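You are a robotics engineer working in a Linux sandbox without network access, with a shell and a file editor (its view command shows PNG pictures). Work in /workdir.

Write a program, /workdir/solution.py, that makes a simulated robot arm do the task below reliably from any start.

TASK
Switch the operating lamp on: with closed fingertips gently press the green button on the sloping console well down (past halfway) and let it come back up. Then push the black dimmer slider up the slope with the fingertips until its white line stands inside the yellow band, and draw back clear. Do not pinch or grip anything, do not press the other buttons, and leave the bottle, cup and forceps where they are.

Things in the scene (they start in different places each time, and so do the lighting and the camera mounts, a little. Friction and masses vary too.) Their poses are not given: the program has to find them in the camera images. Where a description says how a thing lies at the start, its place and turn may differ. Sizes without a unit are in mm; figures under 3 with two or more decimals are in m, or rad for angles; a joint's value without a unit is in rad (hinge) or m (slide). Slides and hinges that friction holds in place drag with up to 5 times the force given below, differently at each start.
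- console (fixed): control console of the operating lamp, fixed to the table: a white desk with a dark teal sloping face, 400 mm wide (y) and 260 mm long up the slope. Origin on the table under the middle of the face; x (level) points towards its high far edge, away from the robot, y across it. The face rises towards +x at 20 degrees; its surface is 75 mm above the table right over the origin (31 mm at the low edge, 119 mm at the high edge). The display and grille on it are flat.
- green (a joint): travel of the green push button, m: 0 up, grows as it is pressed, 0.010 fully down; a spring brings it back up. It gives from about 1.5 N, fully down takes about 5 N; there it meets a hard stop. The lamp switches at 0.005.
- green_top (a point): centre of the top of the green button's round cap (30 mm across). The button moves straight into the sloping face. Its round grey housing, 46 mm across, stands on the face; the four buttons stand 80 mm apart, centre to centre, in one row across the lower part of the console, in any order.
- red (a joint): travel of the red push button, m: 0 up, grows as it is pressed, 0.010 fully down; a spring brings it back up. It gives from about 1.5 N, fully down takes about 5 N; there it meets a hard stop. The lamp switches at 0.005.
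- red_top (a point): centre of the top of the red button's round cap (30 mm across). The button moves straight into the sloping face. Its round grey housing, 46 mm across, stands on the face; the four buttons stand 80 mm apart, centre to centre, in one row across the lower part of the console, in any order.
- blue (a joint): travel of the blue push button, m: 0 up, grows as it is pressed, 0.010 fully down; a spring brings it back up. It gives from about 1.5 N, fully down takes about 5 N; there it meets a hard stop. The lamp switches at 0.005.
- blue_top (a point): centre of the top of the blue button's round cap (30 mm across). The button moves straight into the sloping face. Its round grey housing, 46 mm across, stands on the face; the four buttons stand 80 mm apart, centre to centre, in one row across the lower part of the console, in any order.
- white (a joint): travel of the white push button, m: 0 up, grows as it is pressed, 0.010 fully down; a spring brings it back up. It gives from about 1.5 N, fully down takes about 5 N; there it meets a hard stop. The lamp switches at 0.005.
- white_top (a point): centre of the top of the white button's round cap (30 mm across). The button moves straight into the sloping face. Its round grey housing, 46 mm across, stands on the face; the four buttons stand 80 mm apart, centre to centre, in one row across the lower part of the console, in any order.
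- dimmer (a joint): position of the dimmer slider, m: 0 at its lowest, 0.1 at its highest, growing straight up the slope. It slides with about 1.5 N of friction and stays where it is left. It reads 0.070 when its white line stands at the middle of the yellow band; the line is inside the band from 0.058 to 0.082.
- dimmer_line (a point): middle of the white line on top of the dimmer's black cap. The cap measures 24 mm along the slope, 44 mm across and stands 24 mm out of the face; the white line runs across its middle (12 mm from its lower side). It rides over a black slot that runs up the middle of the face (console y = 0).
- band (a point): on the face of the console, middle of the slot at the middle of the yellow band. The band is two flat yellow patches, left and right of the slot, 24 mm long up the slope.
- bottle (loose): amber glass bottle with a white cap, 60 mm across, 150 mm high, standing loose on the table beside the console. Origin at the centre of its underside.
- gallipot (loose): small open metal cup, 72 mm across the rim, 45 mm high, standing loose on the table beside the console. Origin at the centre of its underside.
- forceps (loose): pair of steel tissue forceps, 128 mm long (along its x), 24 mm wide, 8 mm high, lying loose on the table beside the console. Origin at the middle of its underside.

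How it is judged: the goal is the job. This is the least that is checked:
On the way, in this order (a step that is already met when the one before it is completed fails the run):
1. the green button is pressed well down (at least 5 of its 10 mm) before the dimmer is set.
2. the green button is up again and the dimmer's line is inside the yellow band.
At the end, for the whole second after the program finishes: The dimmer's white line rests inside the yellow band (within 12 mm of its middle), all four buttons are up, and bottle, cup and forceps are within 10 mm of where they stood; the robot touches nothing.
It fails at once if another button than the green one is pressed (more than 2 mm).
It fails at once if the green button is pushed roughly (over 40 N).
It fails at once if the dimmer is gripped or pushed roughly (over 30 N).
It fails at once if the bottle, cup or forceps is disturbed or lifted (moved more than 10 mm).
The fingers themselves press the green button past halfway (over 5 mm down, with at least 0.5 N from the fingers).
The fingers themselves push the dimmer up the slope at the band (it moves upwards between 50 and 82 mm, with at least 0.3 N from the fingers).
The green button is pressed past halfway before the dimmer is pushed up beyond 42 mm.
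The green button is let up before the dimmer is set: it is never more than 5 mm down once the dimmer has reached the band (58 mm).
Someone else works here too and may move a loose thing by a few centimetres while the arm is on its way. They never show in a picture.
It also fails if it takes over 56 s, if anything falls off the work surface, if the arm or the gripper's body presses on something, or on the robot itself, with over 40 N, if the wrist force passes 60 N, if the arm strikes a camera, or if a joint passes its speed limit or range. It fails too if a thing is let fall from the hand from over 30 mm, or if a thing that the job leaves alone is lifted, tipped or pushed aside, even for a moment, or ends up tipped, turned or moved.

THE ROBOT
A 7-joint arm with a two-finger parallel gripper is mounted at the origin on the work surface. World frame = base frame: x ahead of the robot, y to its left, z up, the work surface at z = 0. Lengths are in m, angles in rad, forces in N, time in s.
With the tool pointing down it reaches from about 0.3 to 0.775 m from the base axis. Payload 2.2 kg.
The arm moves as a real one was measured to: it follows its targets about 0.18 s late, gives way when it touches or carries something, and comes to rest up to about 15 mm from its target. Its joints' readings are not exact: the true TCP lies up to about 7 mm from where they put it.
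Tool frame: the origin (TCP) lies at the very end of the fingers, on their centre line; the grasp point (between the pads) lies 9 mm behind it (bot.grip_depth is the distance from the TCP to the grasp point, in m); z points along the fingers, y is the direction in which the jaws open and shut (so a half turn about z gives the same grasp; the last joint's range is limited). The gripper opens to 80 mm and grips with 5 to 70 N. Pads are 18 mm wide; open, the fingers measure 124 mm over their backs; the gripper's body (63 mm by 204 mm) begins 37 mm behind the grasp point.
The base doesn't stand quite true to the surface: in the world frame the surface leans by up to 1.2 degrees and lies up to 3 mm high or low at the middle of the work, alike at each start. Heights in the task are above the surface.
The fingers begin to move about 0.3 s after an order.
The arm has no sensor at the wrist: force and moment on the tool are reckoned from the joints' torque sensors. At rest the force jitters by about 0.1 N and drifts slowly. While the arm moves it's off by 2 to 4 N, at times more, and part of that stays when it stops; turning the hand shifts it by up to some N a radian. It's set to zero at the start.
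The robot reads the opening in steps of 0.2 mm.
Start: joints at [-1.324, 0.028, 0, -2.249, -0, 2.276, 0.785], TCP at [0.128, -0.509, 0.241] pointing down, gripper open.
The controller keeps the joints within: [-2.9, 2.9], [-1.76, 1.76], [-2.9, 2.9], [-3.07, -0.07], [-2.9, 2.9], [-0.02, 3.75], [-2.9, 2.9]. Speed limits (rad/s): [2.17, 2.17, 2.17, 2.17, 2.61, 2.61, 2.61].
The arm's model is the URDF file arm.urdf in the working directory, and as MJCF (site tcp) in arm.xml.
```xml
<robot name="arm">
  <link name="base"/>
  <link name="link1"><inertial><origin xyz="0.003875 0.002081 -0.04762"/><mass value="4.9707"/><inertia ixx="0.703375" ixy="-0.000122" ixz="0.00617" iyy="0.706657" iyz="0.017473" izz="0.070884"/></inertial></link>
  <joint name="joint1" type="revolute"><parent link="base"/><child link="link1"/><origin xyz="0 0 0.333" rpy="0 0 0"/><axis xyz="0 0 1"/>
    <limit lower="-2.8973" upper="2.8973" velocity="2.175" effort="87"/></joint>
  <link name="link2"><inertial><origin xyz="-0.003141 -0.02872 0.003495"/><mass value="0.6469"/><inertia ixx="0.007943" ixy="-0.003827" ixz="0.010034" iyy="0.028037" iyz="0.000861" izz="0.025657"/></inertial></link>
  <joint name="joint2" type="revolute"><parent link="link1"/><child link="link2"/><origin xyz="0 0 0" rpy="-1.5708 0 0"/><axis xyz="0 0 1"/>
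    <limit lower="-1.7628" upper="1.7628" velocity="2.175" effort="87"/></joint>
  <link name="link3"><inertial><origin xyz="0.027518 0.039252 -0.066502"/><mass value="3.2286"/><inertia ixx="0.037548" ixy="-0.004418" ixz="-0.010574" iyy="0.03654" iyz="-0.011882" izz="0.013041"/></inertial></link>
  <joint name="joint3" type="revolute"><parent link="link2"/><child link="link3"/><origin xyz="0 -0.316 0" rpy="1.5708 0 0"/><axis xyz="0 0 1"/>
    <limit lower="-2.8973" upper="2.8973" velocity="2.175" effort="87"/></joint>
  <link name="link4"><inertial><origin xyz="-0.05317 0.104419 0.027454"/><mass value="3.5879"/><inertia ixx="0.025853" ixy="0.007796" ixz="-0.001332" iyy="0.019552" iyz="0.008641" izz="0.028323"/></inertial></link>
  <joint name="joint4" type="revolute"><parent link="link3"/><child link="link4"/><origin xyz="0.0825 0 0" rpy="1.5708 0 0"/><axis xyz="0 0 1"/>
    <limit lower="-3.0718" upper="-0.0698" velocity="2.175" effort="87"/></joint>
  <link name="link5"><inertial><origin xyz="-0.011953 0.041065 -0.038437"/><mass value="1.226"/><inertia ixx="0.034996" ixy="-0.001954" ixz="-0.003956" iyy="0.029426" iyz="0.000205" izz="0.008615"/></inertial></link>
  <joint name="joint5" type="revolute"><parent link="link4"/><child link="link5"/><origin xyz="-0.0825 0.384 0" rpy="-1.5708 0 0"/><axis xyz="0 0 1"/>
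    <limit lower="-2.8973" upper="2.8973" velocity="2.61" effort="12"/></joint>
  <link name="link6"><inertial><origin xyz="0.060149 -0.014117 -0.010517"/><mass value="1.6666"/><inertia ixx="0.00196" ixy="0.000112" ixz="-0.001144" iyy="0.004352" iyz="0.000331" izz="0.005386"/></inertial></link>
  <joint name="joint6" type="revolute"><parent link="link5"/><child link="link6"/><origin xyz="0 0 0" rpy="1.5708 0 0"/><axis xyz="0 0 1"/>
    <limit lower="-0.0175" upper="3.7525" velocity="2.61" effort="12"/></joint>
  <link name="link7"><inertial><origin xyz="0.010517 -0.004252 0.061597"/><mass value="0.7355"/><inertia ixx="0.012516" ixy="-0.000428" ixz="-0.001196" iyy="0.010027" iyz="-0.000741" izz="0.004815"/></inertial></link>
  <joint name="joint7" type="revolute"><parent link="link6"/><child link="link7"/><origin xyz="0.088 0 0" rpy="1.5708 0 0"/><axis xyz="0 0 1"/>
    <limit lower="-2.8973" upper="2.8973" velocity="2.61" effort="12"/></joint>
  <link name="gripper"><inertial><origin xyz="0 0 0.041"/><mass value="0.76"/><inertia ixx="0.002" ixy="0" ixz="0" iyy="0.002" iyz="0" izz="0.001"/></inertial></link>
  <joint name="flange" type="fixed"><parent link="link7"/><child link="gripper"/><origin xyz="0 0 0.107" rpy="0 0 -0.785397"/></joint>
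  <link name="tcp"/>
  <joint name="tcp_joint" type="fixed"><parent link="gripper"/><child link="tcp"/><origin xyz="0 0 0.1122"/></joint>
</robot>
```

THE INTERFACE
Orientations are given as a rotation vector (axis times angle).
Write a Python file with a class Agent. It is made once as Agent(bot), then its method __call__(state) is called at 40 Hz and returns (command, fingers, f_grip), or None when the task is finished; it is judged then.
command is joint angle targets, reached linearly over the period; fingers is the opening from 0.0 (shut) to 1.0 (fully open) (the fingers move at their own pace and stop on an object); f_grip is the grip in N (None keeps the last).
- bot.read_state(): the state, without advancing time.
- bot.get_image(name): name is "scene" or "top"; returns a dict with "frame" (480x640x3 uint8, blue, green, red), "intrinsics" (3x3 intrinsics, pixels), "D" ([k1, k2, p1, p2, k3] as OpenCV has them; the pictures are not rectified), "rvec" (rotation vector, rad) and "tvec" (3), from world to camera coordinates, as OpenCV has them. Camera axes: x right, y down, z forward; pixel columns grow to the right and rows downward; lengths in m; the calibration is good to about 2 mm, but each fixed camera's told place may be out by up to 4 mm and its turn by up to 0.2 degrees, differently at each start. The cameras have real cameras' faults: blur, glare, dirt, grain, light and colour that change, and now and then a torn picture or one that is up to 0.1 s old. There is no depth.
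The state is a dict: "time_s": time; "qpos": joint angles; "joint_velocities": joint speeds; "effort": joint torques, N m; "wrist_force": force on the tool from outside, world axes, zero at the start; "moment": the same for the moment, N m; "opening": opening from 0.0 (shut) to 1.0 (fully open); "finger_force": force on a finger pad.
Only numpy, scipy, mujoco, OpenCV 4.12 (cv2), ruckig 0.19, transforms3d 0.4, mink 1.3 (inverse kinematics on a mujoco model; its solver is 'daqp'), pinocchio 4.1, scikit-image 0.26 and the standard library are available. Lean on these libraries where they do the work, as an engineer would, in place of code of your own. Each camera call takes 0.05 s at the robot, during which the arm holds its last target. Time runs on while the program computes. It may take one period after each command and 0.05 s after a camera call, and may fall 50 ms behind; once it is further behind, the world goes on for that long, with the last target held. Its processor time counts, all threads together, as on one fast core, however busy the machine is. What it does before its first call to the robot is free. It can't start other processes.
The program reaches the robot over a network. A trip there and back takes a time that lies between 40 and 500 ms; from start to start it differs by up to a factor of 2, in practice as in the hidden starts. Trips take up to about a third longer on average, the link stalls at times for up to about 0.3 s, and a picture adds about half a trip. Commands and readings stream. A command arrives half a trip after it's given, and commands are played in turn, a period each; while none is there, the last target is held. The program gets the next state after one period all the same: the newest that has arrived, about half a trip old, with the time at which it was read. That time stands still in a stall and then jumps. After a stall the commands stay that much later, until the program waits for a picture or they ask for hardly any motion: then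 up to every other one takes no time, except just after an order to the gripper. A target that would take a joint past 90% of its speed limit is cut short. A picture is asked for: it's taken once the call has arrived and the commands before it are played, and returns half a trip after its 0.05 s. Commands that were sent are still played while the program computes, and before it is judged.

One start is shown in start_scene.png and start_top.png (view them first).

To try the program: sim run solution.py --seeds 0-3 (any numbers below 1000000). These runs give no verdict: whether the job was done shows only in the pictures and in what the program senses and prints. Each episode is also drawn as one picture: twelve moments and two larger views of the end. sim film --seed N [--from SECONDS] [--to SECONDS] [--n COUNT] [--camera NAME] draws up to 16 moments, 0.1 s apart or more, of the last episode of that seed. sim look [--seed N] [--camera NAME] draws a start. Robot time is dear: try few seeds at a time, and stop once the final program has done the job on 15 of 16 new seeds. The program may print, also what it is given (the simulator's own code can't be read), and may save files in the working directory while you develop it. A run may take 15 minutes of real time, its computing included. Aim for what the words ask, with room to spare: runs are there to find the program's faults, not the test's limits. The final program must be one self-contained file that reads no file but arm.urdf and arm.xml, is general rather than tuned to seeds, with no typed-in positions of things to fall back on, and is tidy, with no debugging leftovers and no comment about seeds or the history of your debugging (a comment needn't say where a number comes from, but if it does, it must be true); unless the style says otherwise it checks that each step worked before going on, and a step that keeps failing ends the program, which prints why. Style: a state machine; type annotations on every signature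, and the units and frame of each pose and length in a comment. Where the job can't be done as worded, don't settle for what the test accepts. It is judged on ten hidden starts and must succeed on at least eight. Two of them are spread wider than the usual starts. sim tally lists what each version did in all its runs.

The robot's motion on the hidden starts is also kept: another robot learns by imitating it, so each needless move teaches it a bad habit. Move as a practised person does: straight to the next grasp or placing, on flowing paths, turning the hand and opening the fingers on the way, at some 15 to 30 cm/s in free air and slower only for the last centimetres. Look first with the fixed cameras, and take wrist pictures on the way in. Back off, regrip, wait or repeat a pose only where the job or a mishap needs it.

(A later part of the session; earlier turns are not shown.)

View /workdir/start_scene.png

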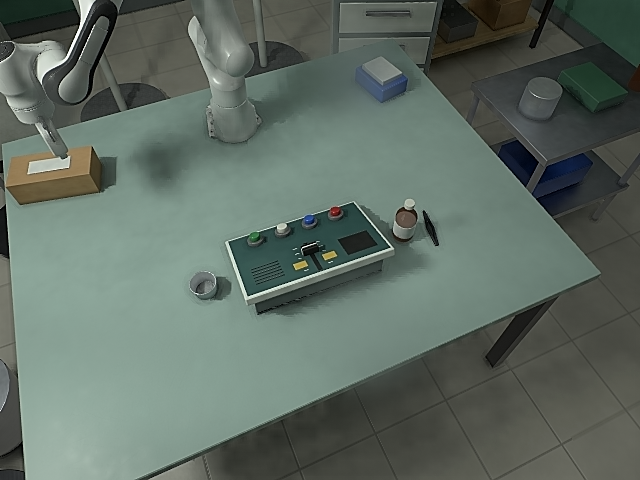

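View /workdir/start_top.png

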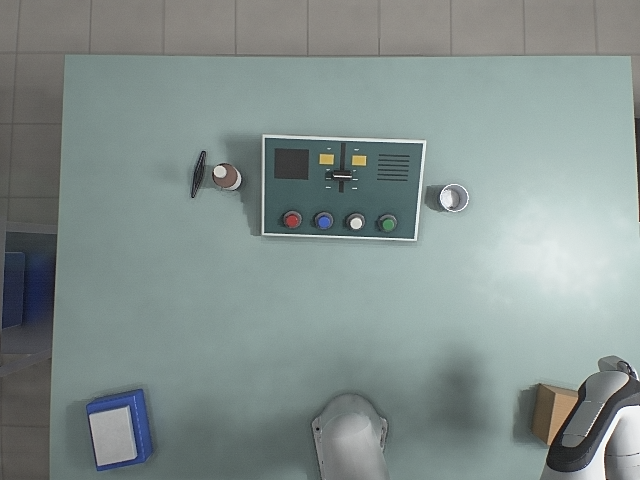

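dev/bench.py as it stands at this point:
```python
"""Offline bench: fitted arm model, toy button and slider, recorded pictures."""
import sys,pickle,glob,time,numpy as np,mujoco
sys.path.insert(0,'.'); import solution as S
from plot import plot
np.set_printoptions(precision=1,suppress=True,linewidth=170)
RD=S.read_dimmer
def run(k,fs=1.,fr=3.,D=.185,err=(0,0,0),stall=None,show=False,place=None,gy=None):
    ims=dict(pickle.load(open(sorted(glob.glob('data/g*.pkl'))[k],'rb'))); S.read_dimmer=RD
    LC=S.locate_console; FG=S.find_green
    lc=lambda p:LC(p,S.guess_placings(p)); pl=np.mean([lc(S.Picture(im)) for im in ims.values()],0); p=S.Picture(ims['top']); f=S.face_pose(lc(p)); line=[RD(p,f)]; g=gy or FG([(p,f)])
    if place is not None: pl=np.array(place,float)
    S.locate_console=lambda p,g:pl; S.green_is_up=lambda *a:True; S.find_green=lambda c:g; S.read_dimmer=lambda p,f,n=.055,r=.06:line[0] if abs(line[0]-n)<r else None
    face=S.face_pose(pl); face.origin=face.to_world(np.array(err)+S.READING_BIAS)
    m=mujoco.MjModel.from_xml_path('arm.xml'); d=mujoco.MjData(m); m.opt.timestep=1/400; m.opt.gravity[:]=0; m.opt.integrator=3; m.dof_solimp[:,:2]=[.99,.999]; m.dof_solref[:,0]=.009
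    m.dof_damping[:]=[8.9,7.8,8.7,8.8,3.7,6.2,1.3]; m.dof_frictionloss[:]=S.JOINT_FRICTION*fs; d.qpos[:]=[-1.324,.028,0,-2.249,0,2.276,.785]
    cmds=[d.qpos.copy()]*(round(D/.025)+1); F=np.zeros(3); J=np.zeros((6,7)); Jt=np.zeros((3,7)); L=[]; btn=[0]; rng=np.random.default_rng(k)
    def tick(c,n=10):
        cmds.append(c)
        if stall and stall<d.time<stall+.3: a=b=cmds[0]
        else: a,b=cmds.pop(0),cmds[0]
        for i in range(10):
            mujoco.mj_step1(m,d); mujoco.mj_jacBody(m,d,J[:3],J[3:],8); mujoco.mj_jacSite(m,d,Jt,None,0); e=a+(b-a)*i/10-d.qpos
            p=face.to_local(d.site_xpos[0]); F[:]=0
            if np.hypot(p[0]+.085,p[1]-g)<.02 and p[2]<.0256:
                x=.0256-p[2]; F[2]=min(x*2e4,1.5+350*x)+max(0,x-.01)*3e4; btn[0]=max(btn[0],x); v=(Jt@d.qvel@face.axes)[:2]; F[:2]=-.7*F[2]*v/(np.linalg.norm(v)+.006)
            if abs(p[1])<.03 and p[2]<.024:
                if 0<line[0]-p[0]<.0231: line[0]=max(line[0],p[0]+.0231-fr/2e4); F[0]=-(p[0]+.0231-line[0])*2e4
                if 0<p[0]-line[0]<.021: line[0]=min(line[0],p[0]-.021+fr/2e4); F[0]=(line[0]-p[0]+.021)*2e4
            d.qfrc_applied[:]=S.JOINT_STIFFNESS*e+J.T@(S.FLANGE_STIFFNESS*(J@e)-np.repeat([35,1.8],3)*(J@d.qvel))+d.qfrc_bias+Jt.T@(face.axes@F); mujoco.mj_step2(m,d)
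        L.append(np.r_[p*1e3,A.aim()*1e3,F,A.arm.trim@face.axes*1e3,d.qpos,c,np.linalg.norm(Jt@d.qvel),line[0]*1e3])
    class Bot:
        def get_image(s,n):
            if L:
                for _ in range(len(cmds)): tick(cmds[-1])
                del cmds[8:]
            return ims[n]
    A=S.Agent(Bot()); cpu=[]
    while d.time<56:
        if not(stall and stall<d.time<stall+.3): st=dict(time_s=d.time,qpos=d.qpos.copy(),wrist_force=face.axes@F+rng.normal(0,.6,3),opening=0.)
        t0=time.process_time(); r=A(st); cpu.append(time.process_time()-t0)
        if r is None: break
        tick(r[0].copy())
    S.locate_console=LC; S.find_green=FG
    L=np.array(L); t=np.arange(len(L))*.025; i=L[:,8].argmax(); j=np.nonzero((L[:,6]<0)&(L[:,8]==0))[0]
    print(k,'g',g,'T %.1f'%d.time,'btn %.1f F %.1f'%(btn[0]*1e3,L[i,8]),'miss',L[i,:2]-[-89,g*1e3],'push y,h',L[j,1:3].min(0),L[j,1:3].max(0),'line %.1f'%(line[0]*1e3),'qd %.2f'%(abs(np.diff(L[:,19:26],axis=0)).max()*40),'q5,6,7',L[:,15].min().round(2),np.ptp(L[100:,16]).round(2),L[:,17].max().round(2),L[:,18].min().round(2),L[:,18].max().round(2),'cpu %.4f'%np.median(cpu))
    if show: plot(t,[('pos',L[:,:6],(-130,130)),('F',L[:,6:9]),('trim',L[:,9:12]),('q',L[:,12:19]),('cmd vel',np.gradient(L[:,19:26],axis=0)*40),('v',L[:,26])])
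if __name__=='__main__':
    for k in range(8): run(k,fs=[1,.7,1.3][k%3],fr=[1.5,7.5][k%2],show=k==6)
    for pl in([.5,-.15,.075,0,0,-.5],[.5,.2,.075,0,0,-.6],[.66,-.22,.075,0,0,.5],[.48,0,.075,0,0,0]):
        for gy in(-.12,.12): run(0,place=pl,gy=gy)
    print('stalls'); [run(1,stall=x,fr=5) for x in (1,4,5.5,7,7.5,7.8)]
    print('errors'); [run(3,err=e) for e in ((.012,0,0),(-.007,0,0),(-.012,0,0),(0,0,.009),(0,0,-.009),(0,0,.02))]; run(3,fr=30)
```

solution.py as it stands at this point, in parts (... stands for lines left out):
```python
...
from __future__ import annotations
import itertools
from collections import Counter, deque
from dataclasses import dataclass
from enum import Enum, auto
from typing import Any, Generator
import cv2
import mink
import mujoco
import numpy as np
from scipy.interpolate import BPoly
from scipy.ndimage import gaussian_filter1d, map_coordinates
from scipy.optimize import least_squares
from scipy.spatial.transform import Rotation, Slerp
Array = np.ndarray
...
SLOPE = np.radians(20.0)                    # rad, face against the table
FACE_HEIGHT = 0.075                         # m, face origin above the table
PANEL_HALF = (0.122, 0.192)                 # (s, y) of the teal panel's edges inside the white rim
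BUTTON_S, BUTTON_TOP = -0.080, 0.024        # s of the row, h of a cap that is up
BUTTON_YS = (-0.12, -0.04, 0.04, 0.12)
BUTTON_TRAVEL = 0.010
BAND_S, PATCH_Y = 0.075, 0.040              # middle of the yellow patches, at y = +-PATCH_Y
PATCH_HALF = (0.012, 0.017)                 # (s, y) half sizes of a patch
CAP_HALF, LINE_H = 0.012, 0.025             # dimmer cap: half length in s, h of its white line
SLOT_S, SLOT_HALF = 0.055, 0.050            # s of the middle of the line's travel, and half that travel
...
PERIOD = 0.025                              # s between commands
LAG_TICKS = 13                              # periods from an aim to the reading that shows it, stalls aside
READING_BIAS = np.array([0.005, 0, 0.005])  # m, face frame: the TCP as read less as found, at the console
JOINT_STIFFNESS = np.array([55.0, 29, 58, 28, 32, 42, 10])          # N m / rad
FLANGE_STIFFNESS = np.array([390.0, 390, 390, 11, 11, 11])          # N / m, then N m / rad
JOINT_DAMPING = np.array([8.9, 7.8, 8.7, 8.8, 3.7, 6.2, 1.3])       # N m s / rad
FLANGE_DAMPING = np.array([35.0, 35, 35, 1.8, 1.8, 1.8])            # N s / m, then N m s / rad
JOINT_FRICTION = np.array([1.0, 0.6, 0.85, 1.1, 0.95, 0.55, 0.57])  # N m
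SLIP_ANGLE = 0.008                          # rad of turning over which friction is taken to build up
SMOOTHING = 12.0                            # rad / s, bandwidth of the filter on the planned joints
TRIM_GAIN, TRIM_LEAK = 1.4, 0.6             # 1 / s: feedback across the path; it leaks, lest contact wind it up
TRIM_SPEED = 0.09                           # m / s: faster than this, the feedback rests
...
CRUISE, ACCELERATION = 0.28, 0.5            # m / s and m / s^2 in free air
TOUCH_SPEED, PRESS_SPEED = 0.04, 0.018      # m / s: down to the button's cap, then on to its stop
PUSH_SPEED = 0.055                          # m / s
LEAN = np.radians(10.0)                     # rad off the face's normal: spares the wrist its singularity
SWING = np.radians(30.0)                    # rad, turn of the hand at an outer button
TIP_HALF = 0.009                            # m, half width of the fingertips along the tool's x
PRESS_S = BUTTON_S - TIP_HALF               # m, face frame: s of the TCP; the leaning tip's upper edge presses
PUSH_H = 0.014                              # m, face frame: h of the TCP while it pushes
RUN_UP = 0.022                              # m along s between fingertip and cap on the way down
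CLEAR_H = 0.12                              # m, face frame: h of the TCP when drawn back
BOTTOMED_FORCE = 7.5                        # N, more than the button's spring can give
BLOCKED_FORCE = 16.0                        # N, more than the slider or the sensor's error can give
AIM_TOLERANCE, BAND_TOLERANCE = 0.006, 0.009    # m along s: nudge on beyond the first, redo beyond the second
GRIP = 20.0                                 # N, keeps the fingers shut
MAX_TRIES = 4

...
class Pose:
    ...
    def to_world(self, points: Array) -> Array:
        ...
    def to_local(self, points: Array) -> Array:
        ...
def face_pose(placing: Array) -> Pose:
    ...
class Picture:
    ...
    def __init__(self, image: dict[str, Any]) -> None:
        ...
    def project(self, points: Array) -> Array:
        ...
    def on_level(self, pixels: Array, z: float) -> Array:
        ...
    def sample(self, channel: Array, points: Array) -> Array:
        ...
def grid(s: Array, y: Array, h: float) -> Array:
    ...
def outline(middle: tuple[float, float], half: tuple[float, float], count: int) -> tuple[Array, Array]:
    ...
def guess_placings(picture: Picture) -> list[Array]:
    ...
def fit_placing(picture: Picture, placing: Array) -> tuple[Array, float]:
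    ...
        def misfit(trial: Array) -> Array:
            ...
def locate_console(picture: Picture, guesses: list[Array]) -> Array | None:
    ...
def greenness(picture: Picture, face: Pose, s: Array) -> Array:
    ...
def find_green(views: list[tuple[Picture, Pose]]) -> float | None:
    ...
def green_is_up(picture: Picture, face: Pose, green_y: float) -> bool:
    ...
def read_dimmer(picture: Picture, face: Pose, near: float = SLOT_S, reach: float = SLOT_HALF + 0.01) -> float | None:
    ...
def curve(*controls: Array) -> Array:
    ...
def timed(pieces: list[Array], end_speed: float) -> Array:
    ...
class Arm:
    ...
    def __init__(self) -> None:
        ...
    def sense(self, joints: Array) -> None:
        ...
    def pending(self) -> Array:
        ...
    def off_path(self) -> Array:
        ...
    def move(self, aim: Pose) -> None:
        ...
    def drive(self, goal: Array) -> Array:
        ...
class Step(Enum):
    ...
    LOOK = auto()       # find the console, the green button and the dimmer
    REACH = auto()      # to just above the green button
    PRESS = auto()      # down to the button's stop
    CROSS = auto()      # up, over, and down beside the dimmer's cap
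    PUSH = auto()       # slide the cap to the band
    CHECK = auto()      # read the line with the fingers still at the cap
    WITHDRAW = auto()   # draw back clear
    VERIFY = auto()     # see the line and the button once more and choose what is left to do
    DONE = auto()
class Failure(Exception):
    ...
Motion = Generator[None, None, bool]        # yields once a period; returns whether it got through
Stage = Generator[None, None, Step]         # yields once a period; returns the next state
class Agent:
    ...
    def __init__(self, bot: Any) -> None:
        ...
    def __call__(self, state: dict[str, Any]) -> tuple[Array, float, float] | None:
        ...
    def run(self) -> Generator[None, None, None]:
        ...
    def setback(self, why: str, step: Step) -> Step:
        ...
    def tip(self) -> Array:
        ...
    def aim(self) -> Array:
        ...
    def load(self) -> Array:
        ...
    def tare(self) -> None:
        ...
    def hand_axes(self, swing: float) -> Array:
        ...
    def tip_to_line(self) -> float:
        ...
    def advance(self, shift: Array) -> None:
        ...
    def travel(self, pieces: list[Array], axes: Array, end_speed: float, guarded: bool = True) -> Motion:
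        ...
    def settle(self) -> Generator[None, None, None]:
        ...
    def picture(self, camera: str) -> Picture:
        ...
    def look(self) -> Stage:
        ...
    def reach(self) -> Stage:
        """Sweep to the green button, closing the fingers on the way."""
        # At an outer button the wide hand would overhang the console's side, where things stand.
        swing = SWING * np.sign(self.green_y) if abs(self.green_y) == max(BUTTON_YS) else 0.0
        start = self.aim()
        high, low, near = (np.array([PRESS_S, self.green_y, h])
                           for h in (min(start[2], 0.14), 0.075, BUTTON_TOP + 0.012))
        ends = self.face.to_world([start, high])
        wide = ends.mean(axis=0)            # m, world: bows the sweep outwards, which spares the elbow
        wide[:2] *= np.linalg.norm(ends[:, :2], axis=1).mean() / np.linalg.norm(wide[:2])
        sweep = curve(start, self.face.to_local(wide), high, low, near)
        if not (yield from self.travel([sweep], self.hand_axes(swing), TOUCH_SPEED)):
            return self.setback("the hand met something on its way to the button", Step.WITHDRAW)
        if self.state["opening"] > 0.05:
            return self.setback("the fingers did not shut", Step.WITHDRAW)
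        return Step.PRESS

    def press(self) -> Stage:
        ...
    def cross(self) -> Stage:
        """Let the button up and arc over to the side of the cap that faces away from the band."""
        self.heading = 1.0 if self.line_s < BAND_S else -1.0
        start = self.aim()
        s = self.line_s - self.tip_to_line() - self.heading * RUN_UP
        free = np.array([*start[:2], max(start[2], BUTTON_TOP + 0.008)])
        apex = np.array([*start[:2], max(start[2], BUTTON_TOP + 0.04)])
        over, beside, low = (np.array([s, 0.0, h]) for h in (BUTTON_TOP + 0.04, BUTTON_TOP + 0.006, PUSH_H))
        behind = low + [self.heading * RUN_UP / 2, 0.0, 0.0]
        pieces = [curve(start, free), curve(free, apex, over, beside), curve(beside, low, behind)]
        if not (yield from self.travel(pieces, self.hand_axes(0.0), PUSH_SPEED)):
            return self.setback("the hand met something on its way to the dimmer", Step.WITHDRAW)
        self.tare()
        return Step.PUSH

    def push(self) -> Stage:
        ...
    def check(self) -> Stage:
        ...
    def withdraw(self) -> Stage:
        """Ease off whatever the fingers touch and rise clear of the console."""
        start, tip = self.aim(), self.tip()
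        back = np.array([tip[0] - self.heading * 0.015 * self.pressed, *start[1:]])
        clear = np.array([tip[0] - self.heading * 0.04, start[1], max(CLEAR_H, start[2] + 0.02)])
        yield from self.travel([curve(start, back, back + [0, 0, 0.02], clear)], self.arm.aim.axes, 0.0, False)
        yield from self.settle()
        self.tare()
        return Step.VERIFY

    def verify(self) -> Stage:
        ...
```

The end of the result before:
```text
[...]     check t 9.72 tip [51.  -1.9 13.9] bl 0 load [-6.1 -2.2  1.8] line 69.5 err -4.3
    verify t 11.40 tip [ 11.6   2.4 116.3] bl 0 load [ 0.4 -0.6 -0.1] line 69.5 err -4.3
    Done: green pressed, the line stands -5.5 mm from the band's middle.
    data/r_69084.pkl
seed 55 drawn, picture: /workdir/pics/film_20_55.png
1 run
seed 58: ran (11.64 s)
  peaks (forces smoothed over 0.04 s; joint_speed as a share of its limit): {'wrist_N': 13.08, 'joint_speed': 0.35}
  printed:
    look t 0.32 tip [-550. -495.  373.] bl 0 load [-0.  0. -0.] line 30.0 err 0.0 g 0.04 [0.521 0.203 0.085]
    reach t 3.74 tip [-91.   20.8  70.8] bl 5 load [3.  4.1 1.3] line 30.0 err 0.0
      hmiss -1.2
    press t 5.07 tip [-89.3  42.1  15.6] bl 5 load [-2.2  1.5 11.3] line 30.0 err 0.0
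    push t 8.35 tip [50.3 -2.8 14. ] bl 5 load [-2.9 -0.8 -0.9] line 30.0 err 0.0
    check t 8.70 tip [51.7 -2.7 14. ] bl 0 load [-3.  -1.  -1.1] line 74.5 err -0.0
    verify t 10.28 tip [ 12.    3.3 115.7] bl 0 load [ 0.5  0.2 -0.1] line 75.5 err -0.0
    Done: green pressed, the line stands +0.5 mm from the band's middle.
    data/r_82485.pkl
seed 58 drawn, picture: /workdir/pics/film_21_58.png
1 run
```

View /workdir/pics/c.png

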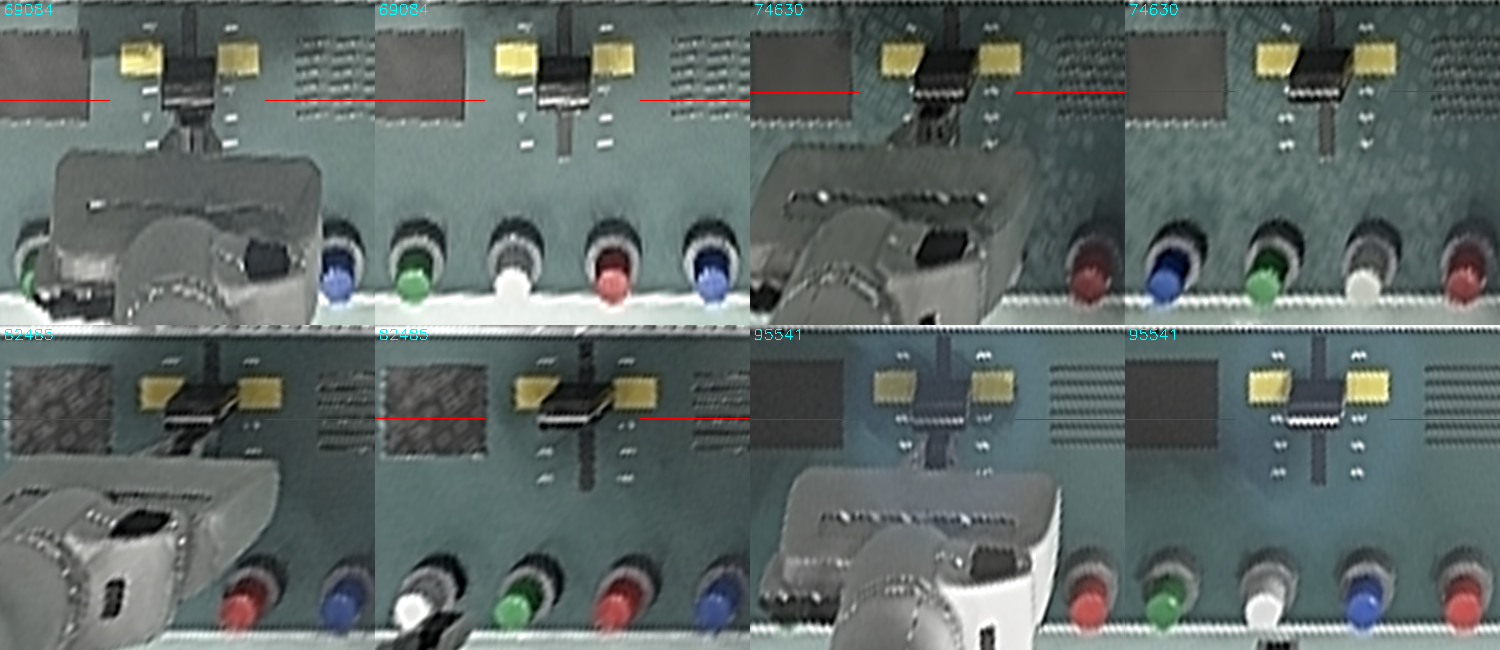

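```bash
cd /workdir; python - <<'E'
s=open('solution.py').read()
def rep(a,b):
    global s
    assert s.count(a)==1,a
    s=s.replace(a,b)
rep('''CLEAR_H = 0.12                              # m, face frame: h of the TCP when drawn back''','''CLEAR_S, CLEAR_H = -0.01, 0.12              # m, face frame: the TCP drawn back, out of the scene camera's way''')
rep('''        start, tip = self.aim(), self.tip()
        back = np.array([tip[0] - self.heading * 0.015 * self.pressed, *start[1:]])
        clear = np.array([tip[0] - self.heading * 0.04, start[1], max(CLEAR_H, start[2] + 0.02)])
        yield from self.travel([curve(start, back, back + [0, 0, 0.02], clear)], self.arm.aim.axes, 0.0, False)
''','''        start = self.aim()
        back = np.array([self.tip()[0] - self.heading * 0.015, *start[1:]]) if self.pressed else start
        raised = back + [0.0, 0.0, 0.05]
        clear = np.array([min(back[0], CLEAR_S), start[1], max(CLEAR_H, raised[2] + 0.01)])
        yield from self.travel([curve(start, back, raised, clear)], self.arm.aim.axes, 0.0, guarded=False)
''')
open('solution.py','w').write(s)
s=open('dev/bench.py').read()
rep("L[j,1:3].min(0),L[j,1:3].max(0)","L[j,1:3].min(0,initial=99),L[j,1:3].max(0,initial=-99)")
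open('dev/bench.py','w').write(s)
E
OMP_NUM_THREADS=1 python dev/bench.py | sed -n '/errors/,$p' | cut -c1-130; cat solution.py
```

```text
errors
Done: green pressed, the line stands +0.4 mm from the band's middle.
3 g 0.04 T 10.0 btn 10.3 F 12.9 miss [-10.8   1. ] push y,h [-1.  10.8] [-0.2 13.6] line 75.4 qd 1.00 q5,6,7 -2.63 0.1 2.95 0.78 1
Done: green pressed, the line stands +7.4 mm from the band's middle.
3 g 0.04 T 9.1 btn 10.3 F 12.9 miss [8.2 1. ] push y,h [-1.5 11.1] [-0.2 15. ] line 82.4 qd 0.97 q5,6,7 -2.63 0.1 2.95 0.78 1.05 c
Setback: the line is +12 mm off the band's middle
Done: green pressed, the line stands +0.1 mm from the band's middle.
3 g 0.04 T 13.4 btn 10.3 F 12.9 miss [13.2  1. ] push y,h [-1.5 11.3] [-0.2 16.1] line 75.1 qd 1.27 q5,6,7 -2.63 0.1 2.95 0.78 1.0
Done: green pressed, the line stands +0.4 mm from the band's middle.
3 g 0.04 T 8.6 btn 10.3 F 14.4 miss [1.1 0.7] push y,h [-1. 11.] [-0.2 14.5] line 75.4 qd 0.97 q5,6,7 -2.63 0.1 2.94 0.78 1.05 cpu
Done: green pressed, the line stands +0.4 mm from the band's middle.
3 g 0.04 T 9.6 btn 10.3 F 12.5 miss [1.2 0.5] push y,h [-1.6 10.9] [-0.3 14.4] line 75.4 qd 0.98 q5,6,7 -2.63 0.1 2.97 0.78 1.06 c
Setback: the press ended [ 1. -1. 20.] mm off the button's stop
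Setback: the press ended [ 1.  3. 20.] mm off the button's stop
Setback: the press ended [ 1.  5. 20.] mm off the button's stop
Setback: the press ended [ 1.  5. 20.] mm off the button's stop
Stopped: REACH was tried 4 times; the press ended [ 1.  5. 20.] mm off the button's stop
3 g 0.04 T 12.0 btn 10.5 F 21.0 miss [ 1.1 -0.7] push y,h [99. 99.] [-99. -99.] line 28.5 qd 0.78 q5,6,7 -2.63 0.1 2.92 0.78 1.05 
Setback: the fingers are blocked at the dimmer
Setback: the line is -46 mm off the band's middle
Setback: the fingers are blocked at the dimmer
Setback: the line is -46 mm off the band's middle
Setback: the fingers are blocked at the dimmer
Setback: the line is -46 mm off the band's middle
Setback: the fingers are blocked at the dimmer
Setback: the line is -46 mm off the band's middle
Stopped: CROSS was tried 4 times; the line is -46 mm off the band's middle
3 g 0.04 T 19.8 btn 10.3 F 12.9 miss [1.2 1. ] push y,h [-2.4  1.2] [ 3.1 23.9] line 28.5 qd 1.17 q5,6,7 -2.63 0.1 2.95 0.78 1.05 
"""Switch the operating lamp on: press the green button, then push the dimmer into the yellow band.

Units are m, rad, s and N unless a comment says otherwise. Frames:
  world  the robot's base frame.
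  face   on the console: origin at the middle of the sloping face, axes (s, y, h) =
         (up the slope, across to the left, out of the face).
"""
from __future__ import annotations

import itertools
from collections import Counter, deque
from dataclasses import dataclass
from enum import Enum, auto
from typing import Any, Generator

import cv2
import mink
import mujoco
import numpy as np
from scipy.interpolate import BPoly
from scipy.ndimage import gaussian_filter1d, map_coordinates
from scipy.optimize import least_squares
from scipy.spatial.transform import Rotation, Slerp

Array = np.ndarray
cv2.setNumThreads(1)

# The console's own layout: m, face frame.
SLOPE = np.radians(20.0)                    # rad, face against the table
FACE_HEIGHT = 0.075                         # m, face origin above the table
PANEL_HALF = (0.122, 0.192)                 # (s, y) of the teal panel's edges inside the white rim
BUTTON_S, BUTTON_TOP = -0.080, 0.024        # s of the row, h of a cap that is up
BUTTON_YS = (-0.12, -0.04, 0.04, 0.12)
BUTTON_TRAVEL = 0.010
BAND_S, PATCH_Y = 0.075, 0.040              # middle of the yellow patches, at y = +-PATCH_Y
PATCH_HALF = (0.012, 0.017)                 # (s, y) half sizes of a patch
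CAP_HALF, LINE_H = 0.012, 0.025             # dimmer cap: half length in s, h of its white line
SLOT_S, SLOT_HALF = 0.055, 0.050            # s of the middle of the line's travel, and half that travel

# The arm: a spring on each joint, a spring on the flange, and dry friction in the joints.
PERIOD = 0.025                              # s between commands
LAG_TICKS = 13                              # periods from an aim to the reading that shows it, stalls aside
READING_BIAS = np.array([0.005, 0, 0.005])  # m, face frame: the TCP as read less as found, at the console
JOINT_STIFFNESS = np.array([55.0, 29, 58, 28, 32, 42, 10])          # N m / rad
FLANGE_STIFFNESS = np.array([390.0, 390, 390, 11, 11, 11])          # N / m, then N m / rad
JOINT_DAMPING = np.array([8.9, 7.8, 8.7, 8.8, 3.7, 6.2, 1.3])       # N m s / rad
FLANGE_DAMPING = np.array([35.0, 35, 35, 1.8, 1.8, 1.8])            # N s / m, then N m s / rad
JOINT_FRICTION = np.array([1.0, 0.6, 0.85, 1.1, 0.95, 0.55, 0.57])  # N m
SLIP_ANGLE = 0.008                          # rad of turning over which friction is taken to build up
SMOOTHING = 12.0                            # rad / s, bandwidth of the filter on the planned joints
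TRIM_GAIN, TRIM_LEAK = 1.4, 0.6             # 1 / s: feedback across the path; it leaks, lest contact wind it up
TRIM_SPEED = 0.09                           # m / s: faster than this, the feedback rests

# The motion.
CRUISE, ACCELERATION = 0.28, 0.5            # m / s and m / s^2 in free air
TOUCH_SPEED, PRESS_SPEED = 0.04, 0.018      # m / s: down to the button's cap, then on to its stop
PUSH_SPEED = 0.055                          # m / s
LEAN = np.radians(10.0)                     # rad off the face's normal: spares the wrist its singularity
SWING = np.radians(30.0)                    # rad, turn of the hand at an outer button
TIP_HALF = 0.009                            # m, half width of the fingertips along the tool's x
PRESS_S = BUTTON_S - TIP_HALF               # m, face frame: s of the TCP; the leaning tip's upper edge presses
PUSH_H = 0.014                              # m, face frame: h of the TCP while it pushes
RUN_UP = 0.022                              # m along s between fingertip and cap on the way down
CLEAR_S, CLEAR_H = -0.01, 0.12              # m, face frame: the TCP drawn back, out of the scene camera's way
BOTTOMED_FORCE = 7.5                        # N, more than the button's spring can give
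BLOCKED_FORCE = 16.0                        # N, more than the slider or the sensor's error can give
AIM_TOLERANCE, BAND_TOLERANCE = 0.006, 0.009    # m along s: nudge on beyond the first, redo beyond the second
GRIP = 20.0                                 # N, keeps the fingers shut
MAX_TRIES = 4


@dataclass
class Pose:
    """A frame in the world: origin (m, world) and axes (columns, world)."""
    origin: Array
    axes: Array

    def to_world(self, points: Array) -> Array:
        """Points (m, this frame) -> points (m, world)."""
        return np.asarray(points) @ self.axes.T + self.origin

    def to_local(self, points: Array) -> Array:
        """Points (m, world) -> points (m, this frame)."""
        return (np.asarray(points) - self.origin) @ self.axes


def face_pose(placing: Array) -> Pose:
    """Face frame from the console's placing: x, y, z (m), roll, pitch, yaw (rad), all world."""
    turn = Rotation.from_euler("xyz", placing[3:]) * Rotation.from_euler("y", -SLOPE)
    return Pose(placing[:3], turn.as_matrix())


class Picture:
    """One camera picture with its calibration."""

    def __init__(self, image: dict[str, Any]) -> None:
        self.bgr = np.asarray(image["frame"], np.float32)
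        self.grey = cv2.cvtColor(self.bgr, cv2.COLOR_BGR2GRAY)
        self.yellow = np.minimum(self.bgr[..., 1], self.bgr[..., 2]) - self.bgr[..., 0]
        self.intrinsics = np.asarray(image["intrinsics"], float)
        self.distortion = np.asarray(image["D"], float)
        turn = Rotation.from_rotvec(np.ravel(image["rvec"])).as_matrix()
        self.camera = Pose(-turn.T @ np.ravel(image["tvec"]), turn.T)

    def project(self, points: Array) -> Array:
        """Points (..., 3; m, world) -> pixels (..., 2)."""
        local = self.camera.to_local(points).reshape(-1, 3)
        pixels, _ = cv2.projectPoints(local, np.zeros(3), np.zeros(3), self.intrinsics, self.distortion)
        return pixels.reshape(*points.shape[:-1], 2)

    def on_level(self, pixels: Array, z: float) -> Array:
        """Where the pixels' rays meet the level at height z (m, world); returns m, world."""
        flat = cv2.undistortPoints(pixels.reshape(-1, 1, 2), self.intrinsics, self.distortion)
        rays = np.c_[flat.reshape(-1, 2), np.ones(len(flat))] @ self.camera.axes.T
        return self.camera.origin + rays * ((z - self.camera.origin[2]) / rays[:, 2:])

    def sample(self, channel: Array, points: Array) -> Array:
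        """Values of one channel of the picture at points (..., 3; m, world)."""
        pixels = self.project(points)
        return map_coordinates(channel, [pixels[..., 1], pixels[..., 0]], order=1, mode="nearest")


def grid(s: Array, y: Array, h: float) -> Array:
    """All points (len(s), len(y), 3) at the height h; m, face frame."""
    return np.stack(np.broadcast_arrays(s[:, None], y[None, :], h), axis=-1)


def outline(middle: tuple[float, float], half: tuple[float, float], count: int) -> tuple[Array, Array]:
    """Points (m, face frame) on the sides of a rectangle on the face, and their outward normals."""
    along = np.linspace(-0.85, 0.85, count)
    normals = np.repeat([[1.0, 0, 0], [-1, 0, 0], [0, 1, 0], [0, -1, 0]], count, axis=0)
    unit = normals + np.cross(normals, [0, 0, 1]) * np.tile(along, 4)[:, None]
    return unit * [*half, 0] + [*middle, 0], normals


def guess_placings(picture: Picture) -> list[Array]:
    """Rough placings (see face_pose), one for each pair of yellow blobs spaced like the band's."""
    smooth = cv2.GaussianBlur(picture.yellow, (0, 0), 1.2)
    contrast = cv2.morphologyEx(smooth, cv2.MORPH_TOPHAT, np.ones((25, 25), np.uint8))
    placings: list[Array] = []
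    for level in (55, 35, 20):
        _, _, stats, centres = cv2.connectedComponentsWithStats((contrast > level).astype(np.uint8))
        area = stats[:, cv2.CC_STAT_AREA]
        centres = centres[(area > 25) & (area < 350)]
        if len(centres) < 2:
            continue
        blobs = picture.on_level(centres, FACE_HEIGHT + BAND_S * np.sin(SLOPE))
        for right, left in itertools.permutations(blobs, 2):
            across, middle = left - right, (left + right) / 2
            uphill = np.array([across[1], -across[0], 0.0]) / np.linalg.norm(across)
            if abs(np.linalg.norm(across) - 2 * PATCH_Y) > 0.010 or uphill @ middle < 0:
                continue
            x, y, _ = middle - uphill * BAND_S * np.cos(SLOPE)
            if all(np.hypot(x - known[0], y - known[1]) > 0.01 for known in placings):
                placings.append(np.array([x, y, FACE_HEIGHT, 0, 0, np.arctan2(uphill[1], uphill[0])]))
    return placings


def fit_placing(picture: Picture, placing: Array) -> tuple[Array, float]:
    """Fit a placing to the edges of the rim and the patches; also returns the share that fit."""
    rim, rim_normals = outline((0, 0), PANEL_HALF, 24)
    left, patch_normals = outline((BAND_S, PATCH_Y), PATCH_HALF, 3)
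    right, _ = outline((BAND_S, -PATCH_Y), PATCH_HALF, 3)
    points = np.vstack([rim, left, right])
    brighter = np.vstack([rim_normals, -patch_normals, -patch_normals])
    for reach in (0.016, 0.008, 0.005):     # m, face frame: search to either side of each edge
        face = face_pose(placing)
        offsets = np.linspace(-reach, reach, 41)
        probes = face.to_world(points[:, None] + brighter[:, None] * offsets[:, None])
        rise = gaussian_filter1d(picture.sample(picture.grey, probes), 0.024 / reach, order=1, mode="nearest")
        edges = picture.project(probes[np.arange(len(points)), rise.argmax(axis=1)])
        side = picture.project(face.to_world(points + 0.001 * np.cross(brighter, [0, 0, 1])))
        side -= picture.project(face.to_world(points))
        normals = side[:, ::-1] * [1, -1] / np.linalg.norm(side, axis=1, keepdims=True)

        def misfit(trial: Array) -> Array:
            """Pixels off each edge, then a pull towards a level table at its nominal height."""
            off = np.sum((picture.project(face_pose(trial).to_world(points)) - edges) * normals, axis=1)
            return np.r_[off, 30 * trial[3:5], 60 * (trial[2] - FACE_HEIGHT)]

        fit = least_squares(misfit, placing, loss="soft_l1", f_scale=0.3, x_scale=0.01, max_nfev=8)
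        placing = fit.x
    return placing, float(np.mean(np.abs(fit.fun[:len(points)]) < 0.8))


def locate_console(picture: Picture, guesses: list[Array]) -> Array | None:
    """The console's placing as this camera sees it, or None if no guess fits the picture."""
    best, best_share = None, 0.8
    for guess in guesses:
        placing, share = fit_placing(picture, guess)
        if share > best_share:
            best, best_share = placing, share
        if share > 0.9:
            break
    return best


def greenness(picture: Picture, face: Pose, s: Array) -> Array:
    """Green over red and blue (grey levels) on each raised cap's top, at s (m from its middle, face frame)."""
    across = np.linspace(-0.007, 0.007, 7)
    caps = face.to_world(np.array([grid(BUTTON_S + s, y + across, BUTTON_TOP) for y in BUTTON_YS]))
    rim = face.to_world(outline((0, 0), (PANEL_HALF[0] + 0.004, PANEL_HALF[1] + 0.004), 12)[0])
    channels = cv2.split(picture.bgr)
    white = np.array([np.median(picture.sample(channel, rim)) for channel in channels])
    colours = np.array([picture.sample(channel, caps).mean(axis=(1, 2)) for channel in channels])
    blue, green, red = colours * (white.mean() / white)[:, None]
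    return green - np.maximum(blue, red)


def find_green(views: list[tuple[Picture, Pose]]) -> float | None:
    """y (m, face frame) of the green button, or None if unclear. Glare seldom blinds both views."""
    scores = np.mean([greenness(picture, face, np.linspace(-0.007, 0.007, 7)) for picture, face in views], axis=0)
    second, best = np.sort(scores)[-2:]
    return BUTTON_YS[int(scores.argmax())] if best > 6 and best - second > 6 else None


def green_is_up(picture: Picture, face: Pose, green_y: float) -> bool:
    """Seen slantwise from beyond the console, a sunken cap leaves the rear of its raised top empty."""
    rear, front = (greenness(picture, face, np.linspace(*ends, 4))[BUTTON_YS.index(green_y)]
                   for ends in ((-0.009, -0.005), (0.005, 0.009)))
    return bool(rear > 0.4 * front)


def read_dimmer(picture: Picture, face: Pose, near: float = SLOT_S, reach: float = SLOT_HALF + 0.01) -> float | None:
    """s of the dimmer's line, sought within reach of near (all m, face frame); None if unseen."""
    step, flank = 0.0005, 10                # m along s; steps from the bright line to the dark cap
    s = np.arange(near - reach - flank * step, near + reach + flank * step, step)
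    strip = picture.sample(picture.grey, face.to_world(grid(s, np.linspace(-0.017, 0.017, 18), LINE_H)))
    thirds = gaussian_filter1d(strip.reshape(len(s), 3, -1).mean(axis=2), 1.6, axis=0)
    ridge = (thirds[flank:-flank] - np.maximum(thirds[:-2 * flank], thirds[2 * flank:])).min(axis=1)
    return float(s[flank + ridge.argmax()]) if ridge.max() > 12 else None
< truncated lines 260-341 >
...x(aim.axes), aim.origin + self.trim))
        velocity = mink.solve_ik(self.planned, [self.tool_task, self.elbow_task], PERIOD, "daqp",
                                 damping=1e-3, limits=self.limits)
        self.planned.integrate_inplace(velocity, PERIOD)
        self.command = self.drive(self.planned.q)

    def drive(self, goal: Array) -> Array:
        """Targets (rad) that stretch the arm's springs just enough to follow goal (rad) smoothly."""
        acceleration = SMOOTHING ** 2 * (goal - self.joints) - 2 * SMOOTHING * self.speeds
        self.speeds = self.speeds + acceleration * PERIOD
        self.joints = self.joints + self.speeds * PERIOD
        self.slip = np.clip(self.slip + self.speeds * PERIOD / SLIP_ANGLE, -1, 1)
        jacobian = self.planned.get_frame_jacobian("gripper", "body")
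        stiffness = np.diag(JOINT_STIFFNESS) + jacobian.T @ (FLANGE_STIFFNESS[:, None] * jacobian)
        damping = np.diag(JOINT_DAMPING) + jacobian.T @ (FLANGE_DAMPING[:, None] * jacobian)
        torque = self.planned.get_inertia_matrix() @ acceleration + damping @ self.speeds + JOINT_FRICTION * self.slip
        return self.joints + np.linalg.solve(stiffness, torque)


class Step(Enum):
    """States of the job."""
    LOOK = auto()       # find the console, the green button and the dimmer
    REACH = auto()      # to just above the green button
    PRESS = auto()      # down to the button's stop
    CROSS = auto()      # up, over, and down beside the dimmer's cap
    PUSH = auto()       # slide the cap to the band
    CHECK = auto()      # read the line with the fingers still at the cap
    WITHDRAW = auto()   # draw back clear
    VERIFY = auto()     # see the line and the button once more and choose what is left to do
    DONE = auto()


class Failure(Exception):
    """The job cannot be finished; the message says why."""


Motion = Generator[None, None, bool]        # yields once a period; returns whether it got through
Stage = Generator[None, None, Step]         # yields once a period; returns the next state


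class Agent:
    """The state machine. Each state is a generator that yields once a period."""

    def __init__(self, bot: Any) -> None:
        self.bot = bot
        self.arm = Arm()
        self.state: dict[str, Any] = {}
        self.forces: deque[Array] = deque(maxlen=16)    # N, world: the latest readings
        self.free_force = np.zeros(3)                   # N, world: the reading without contact
        self.seen_face = Pose(np.zeros(3), np.eye(3))   # world: the face frame as the scene camera sees it
        self.face = Pose(np.zeros(3), np.eye(3))        # world: the face frame the arm works in
        self.green_y = 0.0                              # m, face frame
        self.line_s = 0.0                               # m, face frame: the line as last read
        self.reach_error = 0.0                          # m along s: line as read less line as expected
        self.heading = 1.0                              # +1 pushes up the slope, -1 down
        self.pressed = False
        self.mishap = ""
        self.machine = self.run()

    def __call__(self, state: dict[str, Any]) -> tuple[Array, float, float] | None:
        if state["time_s"] == self.state.get("time_s"):
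            self.arm.stale += 1
        else:
            self.arm.sense(np.array(state["qpos"], float))
            self.forces.append(np.array(state["wrist_force"], float))
        self.state = state
        try:
            next(self.machine)
        except StopIteration:
            return None
        except Failure as failure:
            print(f"Stopped: {failure}")
            return None
        return self.arm.command, 0.0, GRIP

    def run(self) -> Generator[None, None, None]:
        """Go from state to state until the job is done or a state has come round too often."""
        stages = {Step.LOOK: self.look, Step.REACH: self.reach, Step.PRESS: self.press,
                  Step.CROSS: self.cross, Step.PUSH: self.push, Step.CHECK: self.check,
                  Step.WITHDRAW: self.withdraw, Step.VERIFY: self.verify}
        visits: Counter[Step] = Counter()
        step = Step.LOOK
        while step is not Step.DONE:
            visits[step] += 1
            if step in (Step.LOOK, Step.REACH, Step.CROSS) and visits[step] > MAX_TRIES:
                raise Failure(f"{step.name} was tried {MAX_TRIES} times; {self.mishap}")
            step = yield from stages[step]()
        print(f"Done: green pressed, the line stands {1000 * (self.line_s - BAND_S):+.1f} mm from the band's middle.")

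    def setback(self, why: str, step: Step) -> Step:
        """Report what went wrong and pass on the state that deals with it."""
        self.mishap = why
        print(f"Setback: {why}")
        return step

    def tip(self) -> Array:
        """The TCP as measured (m, face frame)."""
        return self.face.to_local(self.arm.tcp)

    def aim(self) -> Array:
        """The TCP as last asked for (m, face frame)."""
        return self.face.to_local(self.arm.aim.origin)

    def load(self) -> Array:
        """Contact force on the fingers (N, face frame), a little smoothed."""
        return (np.mean(list(self.forces)[-3:], axis=0) - self.free_force) @ self.face.axes

    def tare(self) -> None:
        """Take the recent force readings as free of contact."""
        self.free_force = np.median(self.forces, axis=0)

    def hand_axes(self, swing: float) -> Array:
        """Tool axes (world) with the fingers pointing into the face, turned by swing (rad) about h."""
        turn = Rotation.from_euler("zy", [swing, LEAN]).as_matrix()
        return self.face.axes @ turn @ np.diag([1.0, -1.0, -1.0])

    def tip_to_line(self) -> float:
        """From the TCP to the line along s (m) while the fingers bear on the cap."""
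        overhang = (BUTTON_TOP - PUSH_H) * np.tan(LEAN) if self.heading > 0 else 0.0
        return self.heading * (CAP_HALF + TIP_HALF + overhang) + self.reach_error

    def advance(self, shift: Array) -> None:
        """Move the aim by shift (m, face frame)."""
        self.arm.move(Pose(self.arm.aim.origin + self.face.axes @ shift, self.arm.aim.axes))

    def travel(self, pieces: list[Array], axes: Array, end_speed: float, guarded: bool = True) -> Motion:
        """Follow curves (m, face frame), turning to the tool axes (world) on the way."""
        points = self.face.to_world(timed(pieces, end_speed))
        share = np.clip(np.linspace(-0.15, 1.15, len(points)), 0, 1)
        turns = Slerp([0, 1], Rotation.from_matrix([self.arm.aim.axes, axes]))(share ** 2 * (3 - 2 * share))
        start = self.arm.tcp                # m, world; a move may begin in contact
        for point, turn in zip(points, turns.as_matrix()):
            under_way = np.linalg.norm(self.arm.tcp - start) > 0.015
            if guarded and under_way and np.linalg.norm(self.load()) > BLOCKED_FORCE:
                return False
            self.arm.move(Pose(point, turn))
            yield
        return True

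    def settle(self) -> Generator[None, None, None]:
        """Hold the aim until the arm has caught up with it."""
        for _ in range(LAG_TICKS):
            self.arm.move(self.arm.aim)
            yield

    def picture(self, camera: str) -> Picture:
        """Take a picture. It waits for the commands already sent, which clears their backlog."""
        self.arm.backlog = self.arm.stale = 0
        return Picture(self.bot.get_image(camera))

    def look(self) -> Stage:
        """Find the console in both fixed cameras, then the green button and the line on it."""
        pictures = [self.picture("top"), self.picture("scene")]
        own, other = (guess_placings(picture)[:4] for picture in pictures)
        placings = [locate_console(pictures[0], own + other), locate_console(pictures[1], other + own)]
        yield
        if any(placing is None for placing in placings):
            return self.setback("the console does not show clearly", Step.LOOK)
        if np.linalg.norm(placings[0][:3] - placings[1][:3]) > 0.025:
            return self.setback("the cameras disagree on the console's place", Step.LOOK)
        views = [(picture, face_pose(placing)) for picture, placing in zip(pictures, placings)]
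        green_y = find_green(views)
        lines = [line_s for view in views if (line_s := read_dimmer(*view)) is not None]
        if green_y is None or not lines:
            return self.setback("the green button or the dimmer's line does not show clearly", Step.LOOK)
        face = face_pose(np.mean(placings, axis=0))
        self.face, self.seen_face = Pose(face.to_world(READING_BIAS), face.axes), views[1][1]
        self.green_y, self.line_s = green_y, min(lines)
        return Step.REACH

    def reach(self) -> Stage:
        """Sweep to the green button, closing the fingers on the way."""
        # At an outer button the wide hand would overhang the console's side, where things stand.
        swing = SWING * np.sign(self.green_y) if abs(self.green_y) == max(BUTTON_YS) else 0.0
        start = self.aim()
        high, low, near = (np.array([PRESS_S, self.green_y, h])
                           for h in (min(start[2], 0.14), 0.075, BUTTON_TOP + 0.012))
        ends = self.face.to_world([start, high])
        wide = ends.mean(axis=0)            # m, world: bows the sweep outwards, which spares the elbow
        wide[:2] *= np.linalg.norm(ends[:, :2], axis=1).mean() / np.linalg.norm(wide[:2])
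        sweep = curve(start, self.face.to_local(wide), high, low, near)
        if not (yield from self.travel([sweep], self.hand_axes(swing), TOUCH_SPEED)):
            return self.setback("the hand met something on its way to the button", Step.WITHDRAW)
        if self.state["opening"] > 0.05:
            return self.setback("the fingers did not shut", Step.WITHDRAW)
        return Step.PRESS

    def press(self) -> Stage:
        """Press along the button's axis until it stands still under more force than its spring gives."""
        bottom = BUTTON_TOP - BUTTON_TRAVEL + TIP_HALF * np.sin(LEAN)   # m, face frame: h of the TCP
        heights: deque[float] = deque(maxlen=5)
        self.tare()
        while True:
            heights.append(self.tip()[2])
            force = self.load()[2]
            if force > BLOCKED_FORCE or (force > BOTTOMED_FORCE and heights[0] - heights[-1] < 0.001):
                break
            if self.aim()[2] < bottom - 0.05:
                return self.setback("the button's stop was not felt", Step.WITHDRAW)
            speed = np.interp(self.aim()[2], [bottom, BUTTON_TOP], [PRESS_SPEED, TOUCH_SPEED])
            self.advance(np.array([0.0, 0.0, -speed * PERIOD]))
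            yield
        miss = self.tip() - [PRESS_S, self.green_y, bottom]
        if abs(miss[2]) > 0.013 or np.linalg.norm(miss[:2]) > 0.012:
            return self.setback(f"the press ended {np.round(1000 * miss)} mm off the button's stop", Step.WITHDRAW)
        self.face = Pose(self.face.to_world([0.0, 0.0, miss[2]]), self.face.axes)   # height as felt
        self.pressed = True
        return Step.CROSS

    def cross(self) -> Stage:
        """Let the button up and arc over to the side of the cap that faces away from the band."""
        self.heading = 1.0 if self.line_s < BAND_S else -1.0
        start = self.aim()
        s = self.line_s - self.tip_to_line() - self.heading * RUN_UP
        free = np.array([*start[:2], max(start[2], BUTTON_TOP + 0.008)])
        apex = np.array([*start[:2], max(start[2], BUTTON_TOP + 0.04)])
        over, beside, low = (np.array([s, 0.0, h]) for h in (BUTTON_TOP + 0.04, BUTTON_TOP + 0.006, PUSH_H))
        behind = low + [self.heading * RUN_UP / 2, 0.0, 0.0]
        pieces = [curve(start, free), curve(free, apex, over, beside), curve(beside, low, behind)]
        if not (yield from self.travel(pieces, self.hand_axes(0.0), PUSH_SPEED)):
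            return self.setback("the hand met something on its way to the dimmer", Step.WITHDRAW)
        self.tare()
        return Step.PUSH

    def push(self) -> Stage:
        """Push along the slot until the measured TCP puts the line at the band's middle."""
        goal = BAND_S - self.tip_to_line()              # m, face frame: s of the TCP
        while (left := self.heading * (goal - self.tip()[0])) > 0.002:
            if np.linalg.norm(self.load()) > BLOCKED_FORCE or self.heading * (self.aim()[0] - goal) > 0.04:
                return self.setback("the fingers are blocked at the dimmer", Step.WITHDRAW)
            unasked = left - self.heading * self.arm.pending() @ self.face.axes[:, 0]
            speed = min(PUSH_SPEED, np.sqrt(0.15 * max(unasked, 0.0)))
            self.advance(np.array([self.heading * speed * PERIOD, 0.0, 0.0]))
            yield
        return Step.CHECK if self.heading > 0 else Step.WITHDRAW    # from above, the hand hides the line

    def check(self) -> Stage:
        """Read the line past the fingers, and push on if it is still short of the middle."""
        line_s = read_dimmer(self.picture("scene"), self.seen_face, BAND_S, 0.02)
        yield
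        if line_s is None:
            return self.setback("the line does not show near the band", Step.WITHDRAW)
        if line_s < self.line_s + 0.001:
            return self.setback("the dimmer did not move with the fingers", Step.WITHDRAW)
        self.line_s = line_s
        self.reach_error += line_s - self.tip()[0] - self.tip_to_line()
        return Step.PUSH if line_s < BAND_S - AIM_TOLERANCE else Step.WITHDRAW

    def withdraw(self) -> Stage:
        """Ease off whatever the fingers touch and rise clear of the console."""
        start = self.aim()
        back = np.array([self.tip()[0] - self.heading * 0.015, *start[1:]]) if self.pressed else start
        raised = back + [0.0, 0.0, 0.05]
        clear = np.array([min(back[0], CLEAR_S), start[1], max(CLEAR_H, raised[2] + 0.01)])
        yield from self.travel([curve(start, back, raised, clear)], self.arm.aim.axes, 0.0, guarded=False)
        yield from self.settle()
        self.tare()
        return Step.VERIFY

    def verify(self) -> Stage:
        """With the hand clear, see what is left to do."""
        if self.tip()[2] < CLEAR_H / 2:
            raise Failure("the hand did not come clear of the console")
        if not self.pressed:
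            return Step.REACH
        for _ in range(MAX_TRIES):
            picture = self.picture("scene")
            line_s = read_dimmer(picture, self.seen_face)
            yield
            if line_s is not None and green_is_up(picture, self.seen_face, self.green_y):
                break
        else:
            raise Failure("the dimmer's line cannot be seen" if line_s is None else "the green button stays down")
        self.line_s = line_s
        if abs(self.line_s - BAND_S) > BAND_TOLERANCE:
            return self.setback(f"the line is {1000 * (self.line_s - BAND_S):+.0f} mm off the band's middle", Step.CROSS)
        return Step.DONE
```

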